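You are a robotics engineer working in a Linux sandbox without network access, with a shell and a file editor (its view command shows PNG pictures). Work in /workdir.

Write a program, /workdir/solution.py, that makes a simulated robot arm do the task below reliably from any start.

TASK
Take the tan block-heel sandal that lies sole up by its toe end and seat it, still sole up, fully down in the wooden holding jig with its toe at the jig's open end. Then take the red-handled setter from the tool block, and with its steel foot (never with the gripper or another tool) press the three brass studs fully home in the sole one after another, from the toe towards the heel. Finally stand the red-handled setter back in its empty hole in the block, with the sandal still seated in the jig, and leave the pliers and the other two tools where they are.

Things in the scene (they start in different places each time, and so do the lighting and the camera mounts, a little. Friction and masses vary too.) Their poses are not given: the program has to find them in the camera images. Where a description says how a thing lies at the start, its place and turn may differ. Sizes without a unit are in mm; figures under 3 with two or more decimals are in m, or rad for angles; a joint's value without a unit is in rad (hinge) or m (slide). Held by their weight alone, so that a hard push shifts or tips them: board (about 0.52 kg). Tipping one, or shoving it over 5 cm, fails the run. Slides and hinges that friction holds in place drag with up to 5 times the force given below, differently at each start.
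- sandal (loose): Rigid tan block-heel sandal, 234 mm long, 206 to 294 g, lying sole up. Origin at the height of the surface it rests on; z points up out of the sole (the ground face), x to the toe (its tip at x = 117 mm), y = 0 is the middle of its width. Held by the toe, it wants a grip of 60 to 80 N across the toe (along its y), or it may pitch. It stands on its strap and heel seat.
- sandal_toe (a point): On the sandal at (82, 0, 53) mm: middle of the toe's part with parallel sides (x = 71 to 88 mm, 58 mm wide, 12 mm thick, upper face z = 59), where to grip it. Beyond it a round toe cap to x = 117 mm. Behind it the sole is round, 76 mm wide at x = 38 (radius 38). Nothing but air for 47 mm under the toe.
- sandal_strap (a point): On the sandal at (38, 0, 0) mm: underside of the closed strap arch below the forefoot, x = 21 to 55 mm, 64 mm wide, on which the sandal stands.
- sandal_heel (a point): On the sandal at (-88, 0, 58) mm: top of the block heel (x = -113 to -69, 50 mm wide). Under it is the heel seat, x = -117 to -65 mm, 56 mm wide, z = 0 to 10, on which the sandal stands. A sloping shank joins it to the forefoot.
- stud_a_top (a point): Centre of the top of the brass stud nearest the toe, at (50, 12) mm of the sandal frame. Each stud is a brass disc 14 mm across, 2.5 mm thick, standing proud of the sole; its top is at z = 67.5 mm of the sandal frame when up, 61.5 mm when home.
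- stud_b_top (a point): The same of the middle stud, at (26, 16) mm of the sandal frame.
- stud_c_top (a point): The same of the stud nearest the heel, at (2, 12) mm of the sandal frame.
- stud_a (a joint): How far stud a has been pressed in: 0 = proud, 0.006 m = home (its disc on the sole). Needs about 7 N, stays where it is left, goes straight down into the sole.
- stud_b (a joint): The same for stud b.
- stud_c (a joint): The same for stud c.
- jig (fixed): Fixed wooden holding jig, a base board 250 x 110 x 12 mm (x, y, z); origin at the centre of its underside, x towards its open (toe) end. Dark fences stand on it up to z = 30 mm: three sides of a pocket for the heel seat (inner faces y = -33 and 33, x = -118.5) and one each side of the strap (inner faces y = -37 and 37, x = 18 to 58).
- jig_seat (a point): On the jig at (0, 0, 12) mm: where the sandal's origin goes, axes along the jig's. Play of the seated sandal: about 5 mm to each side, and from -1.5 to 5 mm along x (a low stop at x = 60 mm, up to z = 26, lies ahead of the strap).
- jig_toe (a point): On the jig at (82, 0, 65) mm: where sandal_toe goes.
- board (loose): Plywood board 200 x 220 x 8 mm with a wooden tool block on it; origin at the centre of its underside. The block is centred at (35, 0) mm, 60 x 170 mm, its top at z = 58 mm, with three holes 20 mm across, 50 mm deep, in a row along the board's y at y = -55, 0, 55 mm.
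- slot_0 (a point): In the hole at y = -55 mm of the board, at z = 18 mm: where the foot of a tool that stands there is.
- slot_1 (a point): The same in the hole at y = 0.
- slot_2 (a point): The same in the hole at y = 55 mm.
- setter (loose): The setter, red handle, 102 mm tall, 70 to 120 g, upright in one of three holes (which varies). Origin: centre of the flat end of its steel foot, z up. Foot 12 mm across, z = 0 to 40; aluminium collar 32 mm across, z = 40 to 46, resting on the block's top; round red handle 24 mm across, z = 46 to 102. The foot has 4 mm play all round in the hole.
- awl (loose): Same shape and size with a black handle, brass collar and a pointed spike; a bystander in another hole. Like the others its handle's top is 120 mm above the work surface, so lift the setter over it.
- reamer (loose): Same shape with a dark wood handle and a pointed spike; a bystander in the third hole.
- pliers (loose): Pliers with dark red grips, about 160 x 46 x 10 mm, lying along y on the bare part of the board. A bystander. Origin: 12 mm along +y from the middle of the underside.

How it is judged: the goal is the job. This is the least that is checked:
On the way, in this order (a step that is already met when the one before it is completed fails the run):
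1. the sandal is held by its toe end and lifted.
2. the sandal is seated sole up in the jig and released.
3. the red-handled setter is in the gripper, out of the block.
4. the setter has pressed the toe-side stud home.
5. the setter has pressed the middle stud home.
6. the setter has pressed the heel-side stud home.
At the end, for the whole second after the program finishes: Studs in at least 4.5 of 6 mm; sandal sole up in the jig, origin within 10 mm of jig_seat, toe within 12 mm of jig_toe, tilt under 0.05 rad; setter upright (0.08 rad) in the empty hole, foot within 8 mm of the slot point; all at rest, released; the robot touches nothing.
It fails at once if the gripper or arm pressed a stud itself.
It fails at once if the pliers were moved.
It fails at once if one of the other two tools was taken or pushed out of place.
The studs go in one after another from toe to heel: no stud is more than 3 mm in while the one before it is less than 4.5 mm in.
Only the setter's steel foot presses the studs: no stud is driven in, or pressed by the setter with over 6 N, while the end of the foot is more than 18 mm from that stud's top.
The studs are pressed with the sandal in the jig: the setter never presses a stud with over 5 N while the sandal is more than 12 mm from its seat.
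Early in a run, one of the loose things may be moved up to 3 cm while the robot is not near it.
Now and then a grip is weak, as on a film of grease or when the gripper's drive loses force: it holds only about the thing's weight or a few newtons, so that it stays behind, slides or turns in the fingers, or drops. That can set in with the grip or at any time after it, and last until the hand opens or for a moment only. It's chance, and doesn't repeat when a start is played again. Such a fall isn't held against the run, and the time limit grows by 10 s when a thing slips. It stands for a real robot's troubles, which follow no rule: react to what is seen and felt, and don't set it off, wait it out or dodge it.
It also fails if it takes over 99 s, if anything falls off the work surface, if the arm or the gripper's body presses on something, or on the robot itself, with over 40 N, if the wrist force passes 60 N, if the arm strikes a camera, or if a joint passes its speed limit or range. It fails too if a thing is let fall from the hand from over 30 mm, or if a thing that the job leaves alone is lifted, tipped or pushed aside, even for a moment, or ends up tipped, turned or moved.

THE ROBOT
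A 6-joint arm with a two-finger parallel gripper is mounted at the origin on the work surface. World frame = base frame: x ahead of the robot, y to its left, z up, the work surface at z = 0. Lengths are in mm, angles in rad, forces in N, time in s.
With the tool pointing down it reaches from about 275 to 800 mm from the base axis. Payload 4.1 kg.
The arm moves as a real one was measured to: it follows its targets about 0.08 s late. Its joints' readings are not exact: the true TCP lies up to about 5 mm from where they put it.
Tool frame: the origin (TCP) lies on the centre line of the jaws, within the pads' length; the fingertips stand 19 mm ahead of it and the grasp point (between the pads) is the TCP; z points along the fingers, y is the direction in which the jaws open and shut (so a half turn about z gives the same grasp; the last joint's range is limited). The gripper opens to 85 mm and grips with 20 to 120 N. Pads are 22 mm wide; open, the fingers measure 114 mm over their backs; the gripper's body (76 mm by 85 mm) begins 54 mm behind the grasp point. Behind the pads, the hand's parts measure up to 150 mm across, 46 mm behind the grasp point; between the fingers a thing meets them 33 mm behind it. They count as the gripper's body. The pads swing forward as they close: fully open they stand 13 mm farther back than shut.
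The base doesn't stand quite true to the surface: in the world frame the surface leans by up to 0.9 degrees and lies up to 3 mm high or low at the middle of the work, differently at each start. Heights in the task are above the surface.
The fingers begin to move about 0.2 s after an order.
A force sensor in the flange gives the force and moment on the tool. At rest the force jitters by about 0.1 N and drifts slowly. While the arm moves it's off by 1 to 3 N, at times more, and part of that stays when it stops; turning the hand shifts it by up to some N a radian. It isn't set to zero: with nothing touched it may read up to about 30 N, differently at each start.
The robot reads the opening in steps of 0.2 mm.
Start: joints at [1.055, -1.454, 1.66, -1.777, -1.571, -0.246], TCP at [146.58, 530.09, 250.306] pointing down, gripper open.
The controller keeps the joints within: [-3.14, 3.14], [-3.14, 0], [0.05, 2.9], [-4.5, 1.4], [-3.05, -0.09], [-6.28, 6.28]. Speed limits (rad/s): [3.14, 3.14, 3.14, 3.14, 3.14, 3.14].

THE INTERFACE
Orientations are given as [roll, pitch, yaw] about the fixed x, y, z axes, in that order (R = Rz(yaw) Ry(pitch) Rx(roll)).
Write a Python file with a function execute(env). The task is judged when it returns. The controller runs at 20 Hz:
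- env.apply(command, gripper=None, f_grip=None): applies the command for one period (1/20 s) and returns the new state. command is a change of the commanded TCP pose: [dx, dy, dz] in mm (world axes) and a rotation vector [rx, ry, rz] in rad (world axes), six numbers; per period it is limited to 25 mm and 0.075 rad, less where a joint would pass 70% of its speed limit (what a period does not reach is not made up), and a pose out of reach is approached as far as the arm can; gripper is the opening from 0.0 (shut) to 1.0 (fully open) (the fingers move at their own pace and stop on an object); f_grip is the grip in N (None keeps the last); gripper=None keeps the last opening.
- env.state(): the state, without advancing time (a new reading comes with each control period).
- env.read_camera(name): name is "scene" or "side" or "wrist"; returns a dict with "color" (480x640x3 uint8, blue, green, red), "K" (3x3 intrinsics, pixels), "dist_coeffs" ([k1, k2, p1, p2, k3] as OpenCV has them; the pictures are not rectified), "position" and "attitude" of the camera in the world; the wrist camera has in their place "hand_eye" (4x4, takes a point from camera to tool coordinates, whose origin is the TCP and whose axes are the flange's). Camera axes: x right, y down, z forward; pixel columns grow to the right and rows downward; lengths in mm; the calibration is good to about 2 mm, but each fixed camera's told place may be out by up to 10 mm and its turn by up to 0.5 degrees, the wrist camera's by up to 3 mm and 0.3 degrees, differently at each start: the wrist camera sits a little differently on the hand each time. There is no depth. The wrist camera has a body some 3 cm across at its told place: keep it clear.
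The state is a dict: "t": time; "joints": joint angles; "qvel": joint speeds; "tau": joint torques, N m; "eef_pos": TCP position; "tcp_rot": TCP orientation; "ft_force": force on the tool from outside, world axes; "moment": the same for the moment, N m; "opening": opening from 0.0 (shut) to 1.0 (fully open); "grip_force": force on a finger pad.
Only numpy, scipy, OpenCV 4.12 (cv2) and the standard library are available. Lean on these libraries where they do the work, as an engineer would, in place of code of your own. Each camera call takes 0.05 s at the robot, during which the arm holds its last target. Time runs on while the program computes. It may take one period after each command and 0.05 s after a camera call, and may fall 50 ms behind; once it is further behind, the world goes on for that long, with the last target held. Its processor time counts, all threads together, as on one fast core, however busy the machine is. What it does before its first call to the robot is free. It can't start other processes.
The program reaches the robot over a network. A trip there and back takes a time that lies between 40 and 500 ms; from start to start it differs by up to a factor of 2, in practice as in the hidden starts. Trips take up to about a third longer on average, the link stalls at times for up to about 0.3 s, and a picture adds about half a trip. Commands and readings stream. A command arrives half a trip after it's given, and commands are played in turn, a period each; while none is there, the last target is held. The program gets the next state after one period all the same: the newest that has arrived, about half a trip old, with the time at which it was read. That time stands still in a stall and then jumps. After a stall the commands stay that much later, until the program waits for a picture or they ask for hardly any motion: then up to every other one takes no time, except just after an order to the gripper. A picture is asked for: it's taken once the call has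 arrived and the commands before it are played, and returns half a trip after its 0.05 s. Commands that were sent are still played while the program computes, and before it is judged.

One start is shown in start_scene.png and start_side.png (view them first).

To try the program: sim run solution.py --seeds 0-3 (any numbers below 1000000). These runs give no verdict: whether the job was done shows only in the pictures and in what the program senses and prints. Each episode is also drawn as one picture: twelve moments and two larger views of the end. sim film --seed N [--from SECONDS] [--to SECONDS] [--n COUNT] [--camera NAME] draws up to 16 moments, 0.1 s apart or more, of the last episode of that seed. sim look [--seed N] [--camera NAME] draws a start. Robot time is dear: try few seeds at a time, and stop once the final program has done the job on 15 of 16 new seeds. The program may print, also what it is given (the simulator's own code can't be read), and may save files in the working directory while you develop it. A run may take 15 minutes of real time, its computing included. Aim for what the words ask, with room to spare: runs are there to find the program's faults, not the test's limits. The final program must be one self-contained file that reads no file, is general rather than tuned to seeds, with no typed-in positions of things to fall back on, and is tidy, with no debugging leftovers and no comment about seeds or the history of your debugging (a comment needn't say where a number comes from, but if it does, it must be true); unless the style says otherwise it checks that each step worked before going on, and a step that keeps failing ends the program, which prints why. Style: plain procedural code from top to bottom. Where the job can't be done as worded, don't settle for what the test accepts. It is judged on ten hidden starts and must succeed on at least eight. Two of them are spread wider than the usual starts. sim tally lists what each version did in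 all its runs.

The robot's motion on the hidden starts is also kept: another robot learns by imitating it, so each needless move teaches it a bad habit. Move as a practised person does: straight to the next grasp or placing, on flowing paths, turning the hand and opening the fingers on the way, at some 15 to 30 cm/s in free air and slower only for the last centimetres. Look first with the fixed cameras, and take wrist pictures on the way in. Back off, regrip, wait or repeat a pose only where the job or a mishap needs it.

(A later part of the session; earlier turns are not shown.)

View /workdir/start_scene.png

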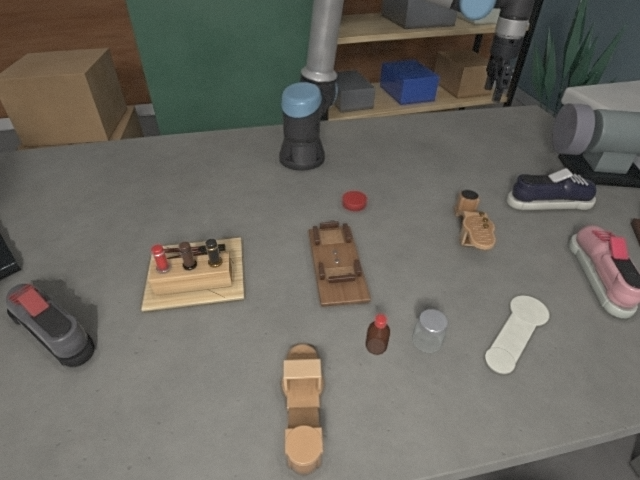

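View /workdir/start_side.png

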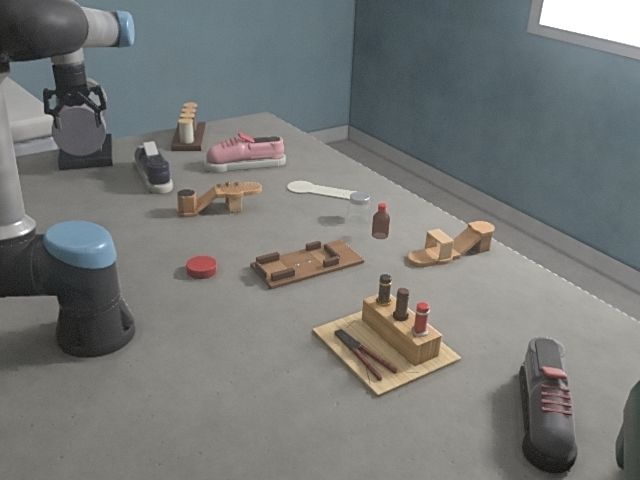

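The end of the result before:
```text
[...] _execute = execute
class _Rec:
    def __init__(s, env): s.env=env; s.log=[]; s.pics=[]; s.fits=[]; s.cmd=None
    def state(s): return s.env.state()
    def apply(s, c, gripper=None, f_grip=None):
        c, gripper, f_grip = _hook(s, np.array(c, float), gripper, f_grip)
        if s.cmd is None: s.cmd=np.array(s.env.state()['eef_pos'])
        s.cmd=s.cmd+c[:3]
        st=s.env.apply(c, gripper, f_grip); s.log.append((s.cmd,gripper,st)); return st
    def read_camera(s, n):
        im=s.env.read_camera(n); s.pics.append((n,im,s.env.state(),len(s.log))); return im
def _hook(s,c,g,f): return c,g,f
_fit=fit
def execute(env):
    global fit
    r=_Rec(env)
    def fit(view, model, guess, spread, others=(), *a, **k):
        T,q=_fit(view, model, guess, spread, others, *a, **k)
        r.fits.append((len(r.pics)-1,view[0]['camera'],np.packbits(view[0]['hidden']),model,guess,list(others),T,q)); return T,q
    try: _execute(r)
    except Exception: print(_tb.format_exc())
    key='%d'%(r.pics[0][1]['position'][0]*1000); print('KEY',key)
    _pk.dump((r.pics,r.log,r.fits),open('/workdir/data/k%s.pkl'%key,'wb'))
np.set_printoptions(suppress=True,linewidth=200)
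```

```bash
cd /workdir; cat > build.sh <<'E'
#!/bin/bash
cd /workdir; cat a_vision.py b_main.py | grep -v '#DBG$' > solution.py; python3 -m py_compile solution.py && wc -l solution.py
E
chmod +x build.sh; ./build.sh; cat hook_drop.tmpl; cat show.py; sim tally | tail -30
```

```text
1214 solution.py
_H={'n':0,'done':False,'grip':None,'p0':None}
def _hook(s,c,g,f):
    if g==0.0 and not _H['done'] and f==GRIPF: _H['p0']=s.cmd.copy()
    if _H['p0'] is not None and not _H['done'] and np.linalg.norm((s.cmd-_H['p0'])[:2])>DIST and s.cmd[2]<ZMAX:
        _H['done']=True; _H['n']=NOPEN; print('HOOK drop at',s.cmd.round(), s.env.state()['t']); return c,OPEN/85,f
    if _H['n']>0:
        _H['n']-=1
        if g is not None: _H['n']=0
        elif _H['n']==0: return c,0.0,f
    return c,g,f
import sys
from dev import *
import a_vision as S
def load(s): return pickle.load(open(f'data/run{s}.pkl','rb'))
def pics_of(s,only=None):
    pics,log,fits=load(s); ims=[]
    for i,(n,sh,st,_) in enumerate(pics):
        if only is not None and i not in only and i-len(pics) not in only: continue
        fs=[f for f in fits if f[0]==i]
        if fs:
            v=S.make_view(sh,fs[0][1]); v['hidden']=np.unpackbits(fs[0][2]).reshape(480,640)
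            im=overlay(S,v,[])
            best={}
            for f in fs:
                k=len(f[3])
                if k not in best or f[7]>best[k][7]: best[k]=f
            for f in best.values():
                p,nn,ss=S.visible_edges(v,f[3],f[6],f[5])
                if not len(p): continue
                px=S.project(v,S.transform(f[6],p)); o,c=S.match_edges(v,px,nn,ss,3)
                for q,oo,cc in zip(px,o,c):
                    q=np.rint(q).astype(int); cv2.rectangle(im,tuple(q),tuple(q),(0,255,0) if abs(oo)<1.3 and cc>.5 else (255,0,255))
            txt=' '.join('%.2f'%f[7] for f in best.values())
        else: im=sh['color'].copy(); txt=''
        cv2.putText(im,'s%s #%d t=%.1f %s'%(s,i,st['t'],txt),(8,24),0,.6,(0,255,255),2); ims.append(im)
    return ims
def trace(s,t0,t1,k=1):
    np.set_printoptions(precision=2,suppress=True,linewidth=220,floatmode='fixed')
    for c,g,st in [l for l in load(s)[1] if t0<=l[2]['t']<=t1][::k]:
        print('%.2f'%st['t'],'cz %.2f'%c[2],st['eef_pos'],st['ft_force'],st['moment'],'o %.1f g %.0f'%(st['opening']*85,st['grip_force']),'' if g is None else g)
if __name__=='__main__':
    if sys.argv[1]=='t': trace(sys.argv[2],*map(float,sys.argv[3:5]),*map(int,sys.argv[5:]))
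    else:
        only=list(map(int,sys.argv[2].split(','))) if len(sys.argv)>2 else None
        ims=[im for s in sys.argv[1].split(',') for im in pics_of(s,only)]
        sheet(ims,3 if len(ims)<10 else 4,'v.png')
version 1, probe0.py: 2 runs, on seeds 0-1; peak wrist force 0 N, highest fall 0 mm, largest shift of a thing to be left alone 0 mm
version 2, probe0.py: 16 runs, on seeds 0-15; peak wrist force 0 N, highest fall 0 mm, largest shift of a thing to be left alone 0 mm
version 3, probe1.py: 1 runs, on seeds 4; peak wrist force 1 N, highest fall 0 mm, largest shift of a thing to be left alone 0 mm
version 4, devrun.py: 1 runs, on seeds 4; peak wrist force 52 N, highest fall 0 mm, largest shift of a thing to be left alone 0 mm
version 5, devrun.py: 4 runs, on seeds 0-3; peak wrist force 62 N, highest fall 0 mm, largest shift of a thing to be left alone 0 mm
version 6, devrun.py: 4 runs, on seeds 0-3; peak wrist force 28 N, highest fall 0 mm, largest shift of a thing to be left alone 0 mm
version 7, devrun.py: 3 runs, on seeds 5-7; peak wrist force 3 N, highest fall 0 mm, largest shift of a thing to be left alone 0 mm
version 8, devrun.py: 2 runs, on seeds 1-2; peak wrist force 61 N, highest fall 113 mm, largest shift of a thing to be left alone 1 mm
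version 9, devrun.py: 8 runs, on seeds 5-12; peak wrist force 29 N, highest fall 0 mm, largest shift of a thing to be left alone 0 mm
version 10, devrun.py: 1 runs, on seeds 2; peak wrist force 36 N, highest fall 101 mm, largest shift of a thing to be left alone 0 mm
version 11, devrun.py: 2 runs, on seeds 6-7; peak wrist force 30 N, highest fall 121 mm, largest shift of a thing to be left alone 0 mm
The program as it stands hasn't run.
```

```bash
cd /workdir; cat lib.py; python3 - <<'E'
from lib import *
pics,log,fits=load(2)
for i,(n,sh,st,k) in enumerate(pics):
    fs=[f for f in fits if f[0]==i]
    b=max(fs,key=lambda f:f[7]) if fs else None
    print(i,n,'%.1f'%st['t'],np.round(st['eef_pos']),np.round(st['tcp_rot'],2),len(fs), '' if b is None else (len(b[3]),round(b[7],2),b[6][:3,3].round(1),b[6][:3,2].round(2)))
E
python3 show.py 2 $(seq -s, 8 23)
```

View /workdir/v.png

```text
import types,sys
from dev import *
M=types.ModuleType('M'); exec(open('a_vision.py').read()+open('b_main.py').read(),M.__dict__); S=M
np.set_printoptions(precision=3,suppress=True,linewidth=200)
def load(s): return pickle.load(open(f'data/run{s}.pkl','rb'))
class Env:
    def __init__(s,sh): s.sh=sh
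    def read_camera(s,n): return s.sh
def views(pics):
    mount=S.find_mount(Env([p for p in pics if p[0]=='wrist'][0][1])); out=[]
    for n,sh,st,_ in pics:
        H=S.pose(st['eef_pos'],st['tcp_rot'])
        out.append(S.make_view(sh,H@mount,H,st['opening']) if n=='wrist' else S.make_view(sh,S.pose(sh['position'],sh['attitude']))); out[-1]['hand']=H
    return out
0 scene 0.2 [147. 530. 250.] [3.14 0.   1.3 ] 0 
1 side 0.4 [147. 530. 250.] [ 3.14 -0.    1.3 ] 18 (12, np.float32(0.79), array([404.9, 394.1,   0. ]), array([-0., -0.,  1.]))
2 wrist 0.8 [147. 530. 250.] [ 3.14 -0.    1.3 ] 1 (2, np.float32(1.0), array([-3.3,  1.9, -1.3]), array([-0.,  0.,  1.]))
3 wrist 2.9 [465. 394.  94.] [ 3.14  0.   -0.  ] 2 (12, np.float32(0.79), array([427.1, 397.6,   3.8]), array([ 0.  , -0.01,  1.  ]))
4 wrist 6.2 [484. 148. 105.] [3.14 0.   0.03] 4 (9, np.float32(0.98), array([404.4, 139.9,  -0.9]), array([-0., -0.,  1.]))
5 wrist 8.3 [488. 143.  64.] [ 3.14 -0.    0.04] 3 (25, np.float32(0.47), array([487.6, 143.2,  62.5]), array([ 0., -0.,  1.]))
6 wrist 10.7 [ 533. -165.  171.] [-3.14 -0.   -1.4 ] 4 (5, np.float32(0.65), array([ 530.8, -163.9,   14.9]), array([-0.  , -0.01,  1.  ]))
7 scene 15.5 [457. 148. 215.] [-3.14  0.01 -1.4 ] 0 
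8 wrist 16.8 [370.  32. 200.] [-3.14  0.01 -1.4 ] 8 (5, np.float32(0.65), array([365.3,  15.4,  15.2]), array([-0.36,  0.93, -0.05]))
9 wrist 17.1 [370.  32. 200.] [-3.14  0.01 -1.4 ] 8 (5, np.float32(0.68), array([365.9,  15.9,  14.6]), array([-0.36,  0.93, -0.05]))
10 wrist 19.6 [352.  53.  62.] [ 3.14 -0.83 -1.2 ] 1 (5, np.float32(0.44), array([366.6,  12.8,  21. ]), array([-0.36,  0.92, -0.16]))
11 wrist 20.9 [362.  26.  41.] [ 3.14 -0.94 -1.2 ] 0 
12 scene 26.9 [349.  58. 215.] [-3.14 -0.94 -1.2 ] 0 
13 wrist 28.4 [371.  31. 200.] [-3.14  0.01 -1.4 ] 8 (5, np.float32(0.66), array([366.5,  16.9,  14.2]), array([-0.36,  0.93, -0.06]))
14 wrist 28.8 [371.  32. 200.] [-3.14  0.01 -1.4 ] 8 (5, np.float32(0.66), array([366.7,  16.2,  15. ]), array([-0.36,  0.93, -0.05]))
15 wrist 30.9 [353.  53.  62.] [ 3.14 -0.82 -1.2 ] 1 (5, np.float32(0.44), array([367.4,  13. ,  20.9]), array([-0.36,  0.92, -0.16]))
16 wrist 32.2 [362.  26.  41.] [ 3.14 -0.93 -1.2 ] 0 
17 scene 38.5 [350.  58. 215.] [-3.14 -0.93 -1.2 ] 0 
18 wrist 40.0 [371.  33. 200.] [-3.14  0.01 -1.4 ] 8 (5, np.float32(0.65), array([367.2,  17.5,  14.5]), array([-0.35,  0.93, -0.03]))
19 wrist 40.3 [371.  33. 200.] [-3.14  0.01 -1.4 ] 8 (5, np.float32(0.65), array([367.5,  16.5,  14.3]), array([-0.36,  0.93, -0.05]))
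20 wrist 42.5 [353.  53.  61.] [ 3.14 -0.82 -1.21] 1 (5, np.float32(0.44), array([368.2,  13.2,  20.9]), array([-0.36,  0.92, -0.17]))
21 wrist 43.6 [361.  31.  42.] [ 3.14 -0.74 -1.2 ] 0 
22 scene 50.9 [355.  48. 215.] [-3.14 -0.74 -1.2 ] 0 
23 wrist 52.2 [371.  33. 200.] [-3.14  0.01 -1.4 ] 8 (5, np.float32(0.66), array([367.9,  17.2,  14.7]), array([-0.36,  0.93, -0.06]))
24 wrist 52.6 [371.  33. 200.] [-3.14  0.01 -1.4 ] 8 (5, np.float32(0.65), array([368.1,  16.6,  14.5]), array([-0.36,  0.93, -0.06]))
25 wrist 54.8 [354.  54.  61.] [ 3.14 -0.83 -1.2 ] 1 (5, np.float32(0.43), array([368.8,  13.3,  21.2]), array([-0.36,  0.92, -0.18]))
26 wrist 56.0 [362.  31.  43.] [ 3.14 -0.75 -1.2 ] 0 
27 wrist 63.0 [ 307. -296.   99.] [ 3.14  1.   -1.18] 6 (5, np.float32(0.63), array([ 305. , -290.7,  100.9]), array([ 0.1 , -0.23,  0.97]))
28 wrist 68.5 [ 303. -275.  200.] [-3.14  0.01 -1.4 ] 8 (5, np.float32(0.41), array([ 279.4, -180. ,   13. ]), array([-0.23,  0.97, -0.1 ]))
29 wrist 69.7 [ 277. -165.  200.] [-3.14  0.01 -1.4 ] 8 (5, np.float32(0.67), array([ 282.1, -188.6,   13.9]), array([-0.23,  0.97, -0.06]))
30 wrist 70.0 [ 277. -165.  200.] [-3.14  0.01 -1.4 ] 8 (5, np.float32(0.66), array([ 282.2, -189.2,   13.8]), array([-0.23,  0.97, -0.06]))
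31 wrist 71.8 [ 284. -199.   82.] [ 3.14 -0.06 -1.34] 1 (5, np.float32(0.65), array([ 281.8, -189.7,   11.8]), array([-0.23,  0.97, -0.09]))
32 wrist 73.1 [ 285. -201.   42.] [ 3.14 -0.07 -1.34] 0 
33 wrist 79.5 [ 305. -303.   40.] [ 3.14 -0.07 -1.57] 6 (5, np.float32(0.56), array([ 304.8, -289.8,   30.5]), array([ 0.  ,  1.  , -0.03]))
```

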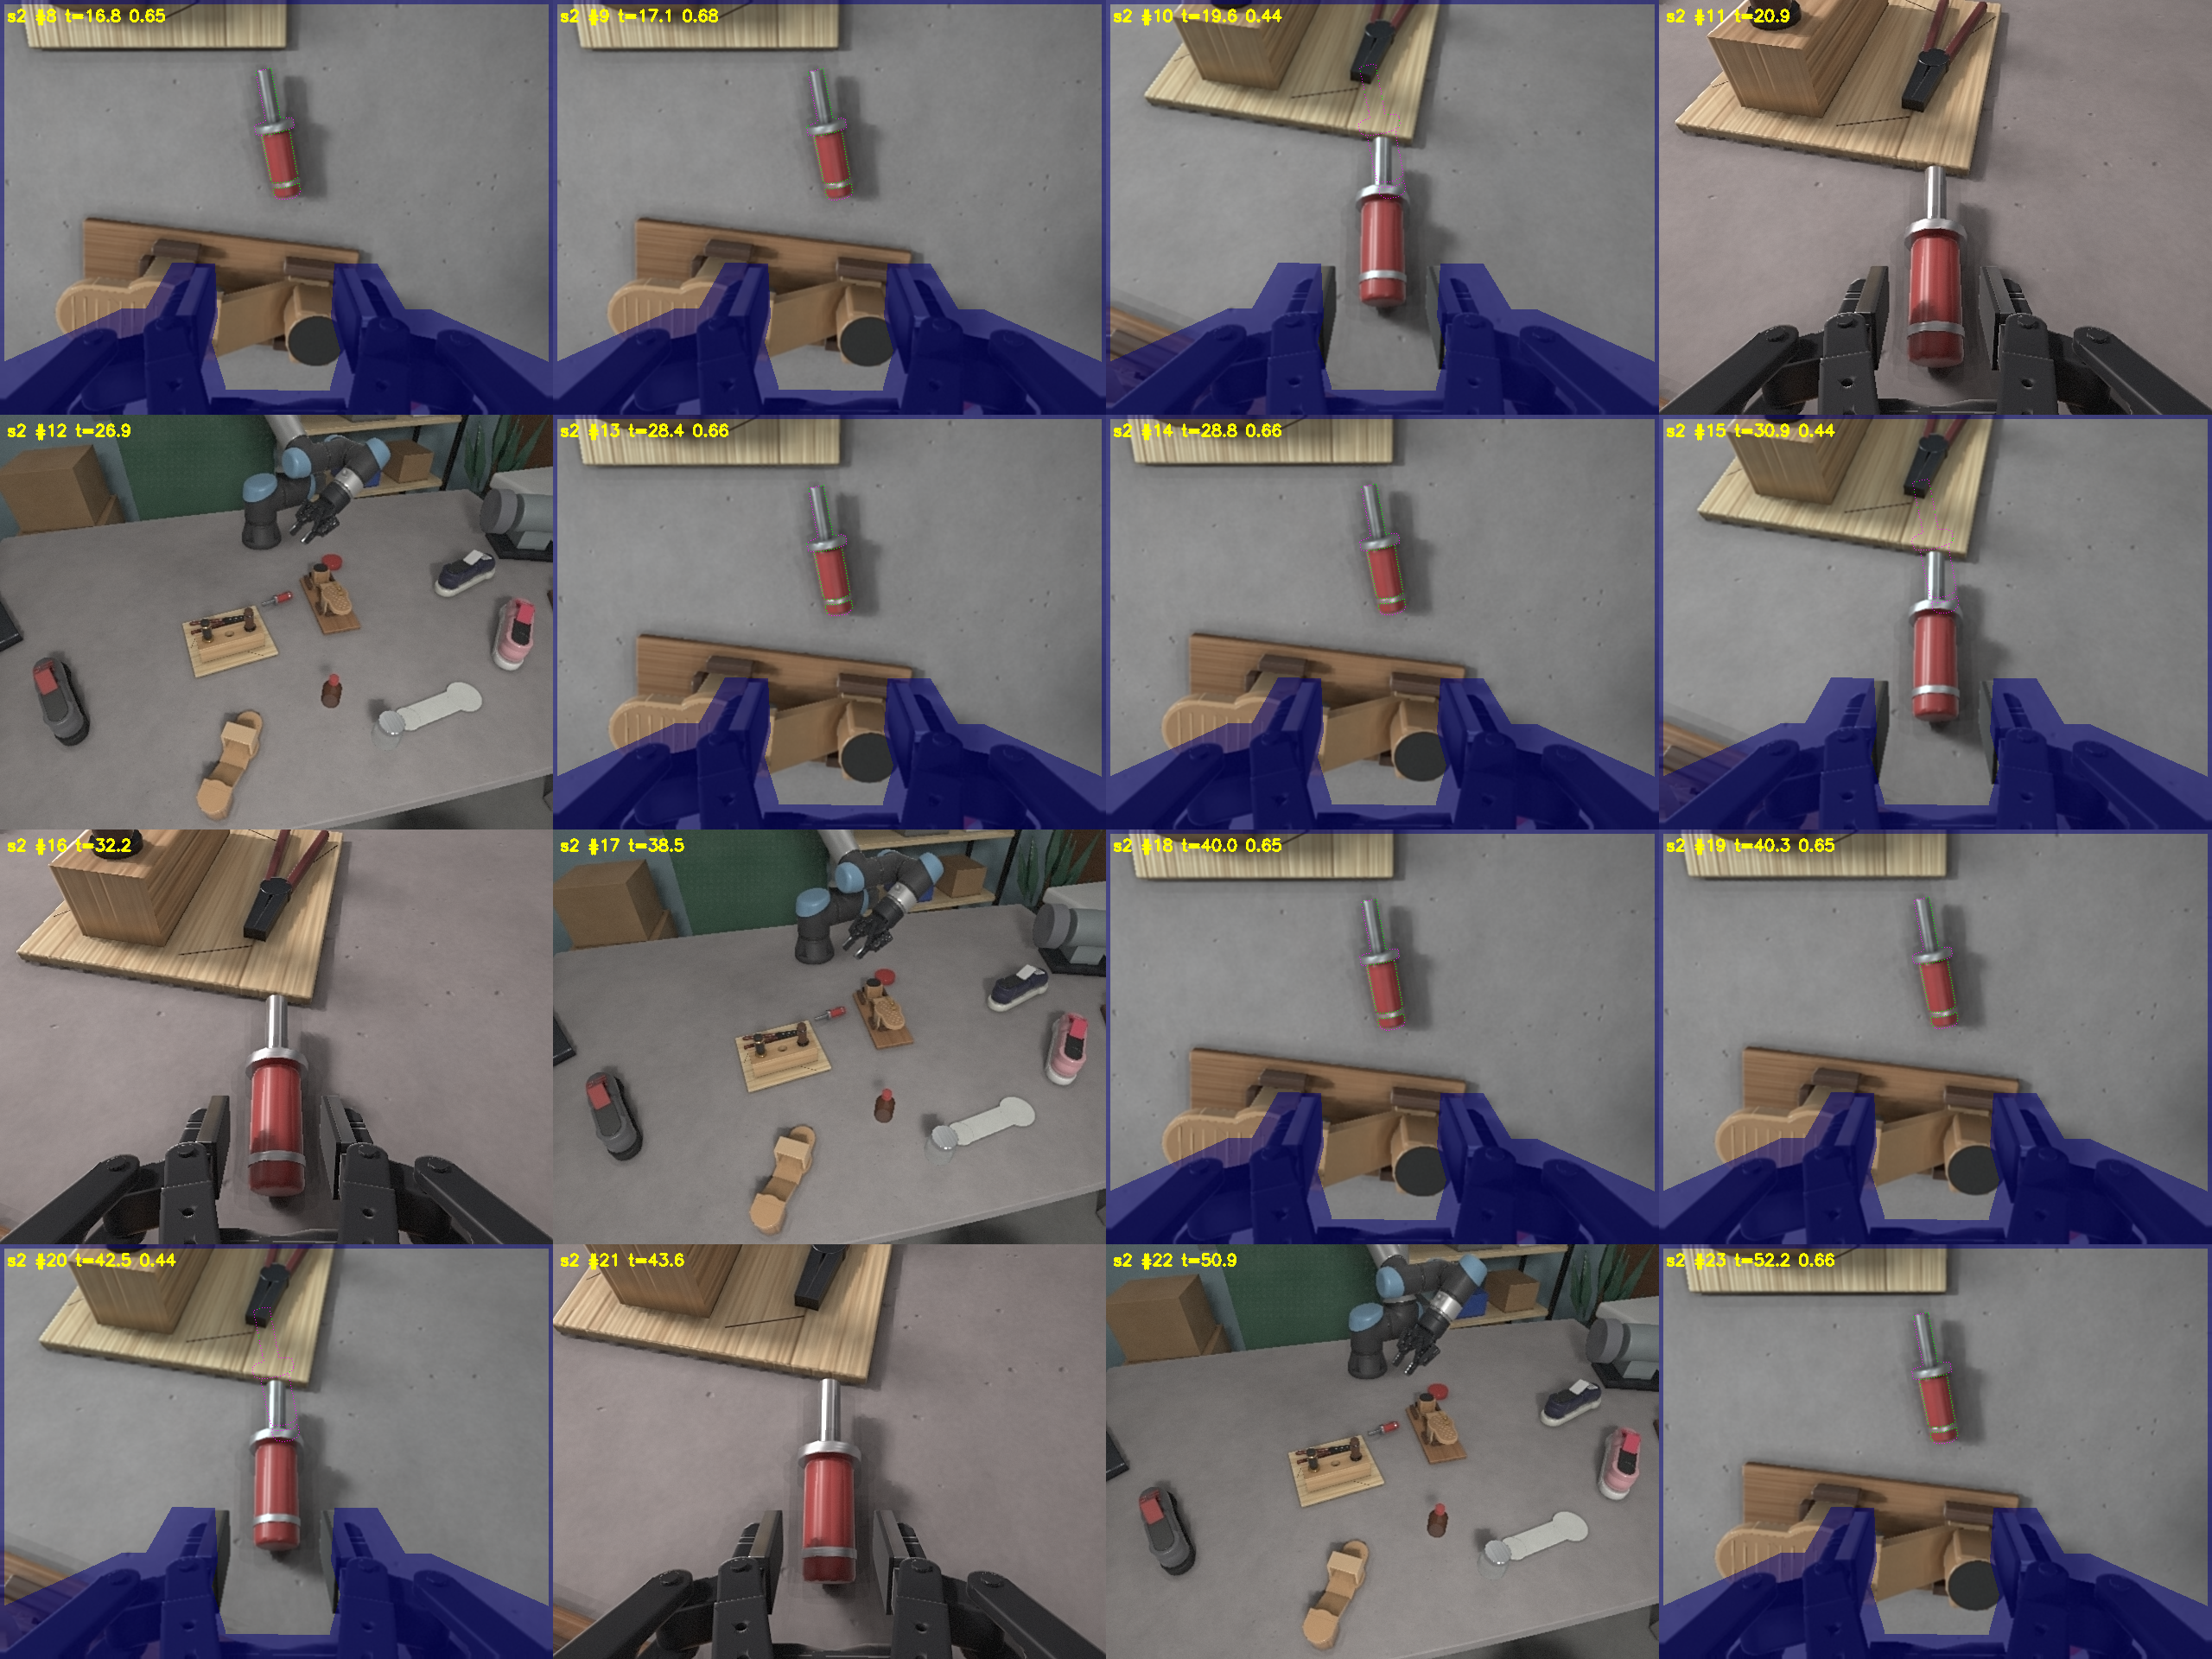

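```bash
cd /workdir; cat > t22.py <<'E'
from lib import *
pics,log,fits=load(2); V=views(pics)
f=max([f for f in fits if f[0]==9],key=lambda f:f[7]); others=f[5]; H=f[6]
model=S.about(S.SETTER,S.HANDLE)
print([o[1][:3,3] for o in others])
ims=[]
for i in (9,10,11,15,16,20,21):
    for sp in ((8,8,8,.15,.15,.001),):
        T,q=S.fit([V[i]],model,H,sp,others,(24,16,10,7,4,3,3)); print(i,'free',round(q,2),T[:3,3],T[:3,2])
    ax=H[:3,2]; G=S.pose((*H[:2,3],13.5),(0,np.pi/2+.068,np.arctan2(ax[1],ax[0])))
    T,q=S.fit([V[i]],model,G,(0.3,8,8,.15,.002,.001),others,(24,16,10,7,4,3,3)); print(i,'flat',round(q,2),T[:3,3],T[:3,2])
    ims.append(overlay(S,V[i],[(model,T)]))
sheet(ims,4,'v.png')
E
python3 t22.py
```

View /workdir/v.png

```text
  mount [-3.32  1.85 -1.25] 1.0
[array([ 495.89 , -171.   ,   -3.628]), array([404.385, 139.926,  -0.898]), array([406.133, 139.997,  11.102])]
9 free 0.68 [365.875  15.969  14.394] [-0.359  0.932 -0.055]
9 flat 0.68 [365.862  16.001  13.498] [-0.359  0.931 -0.068]
10 free 0.46 [367.203   9.246  11.887] [-0.355  0.935 -0.005]
10 flat 0.45 [366.943   9.887  13.896] [-0.357  0.931 -0.068]
11 free 0.39 [367.112   9.483  12.926] [-0.354  0.935 -0.004]
11 flat 0.41 [367.163   9.297  13.928] [-0.356  0.932 -0.068]
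15 free 0.45 [367.959   9.643  12.199] [-0.353  0.935 -0.011]
15 flat 0.45 [367.735  10.252  13.891] [-0.355  0.932 -0.068]
16 free 0.39 [367.947   9.579  13.07 ] [-0.352  0.936 -0.001]
16 flat 0.4 [368.027   9.341  13.949] [-0.355  0.932 -0.068]
20 free 0.44 [368.85    9.655  12.214] [-0.351  0.936 -0.003]
20 flat 0.42 [368.625  10.27   13.91 ] [-0.353  0.933 -0.068]
21 free 0.57 [367.591  13.44   12.87 ] [-0.354  0.928 -0.114]
21 flat 0.58 [367.707  13.165  13.695] [-0.354  0.933 -0.068]
```

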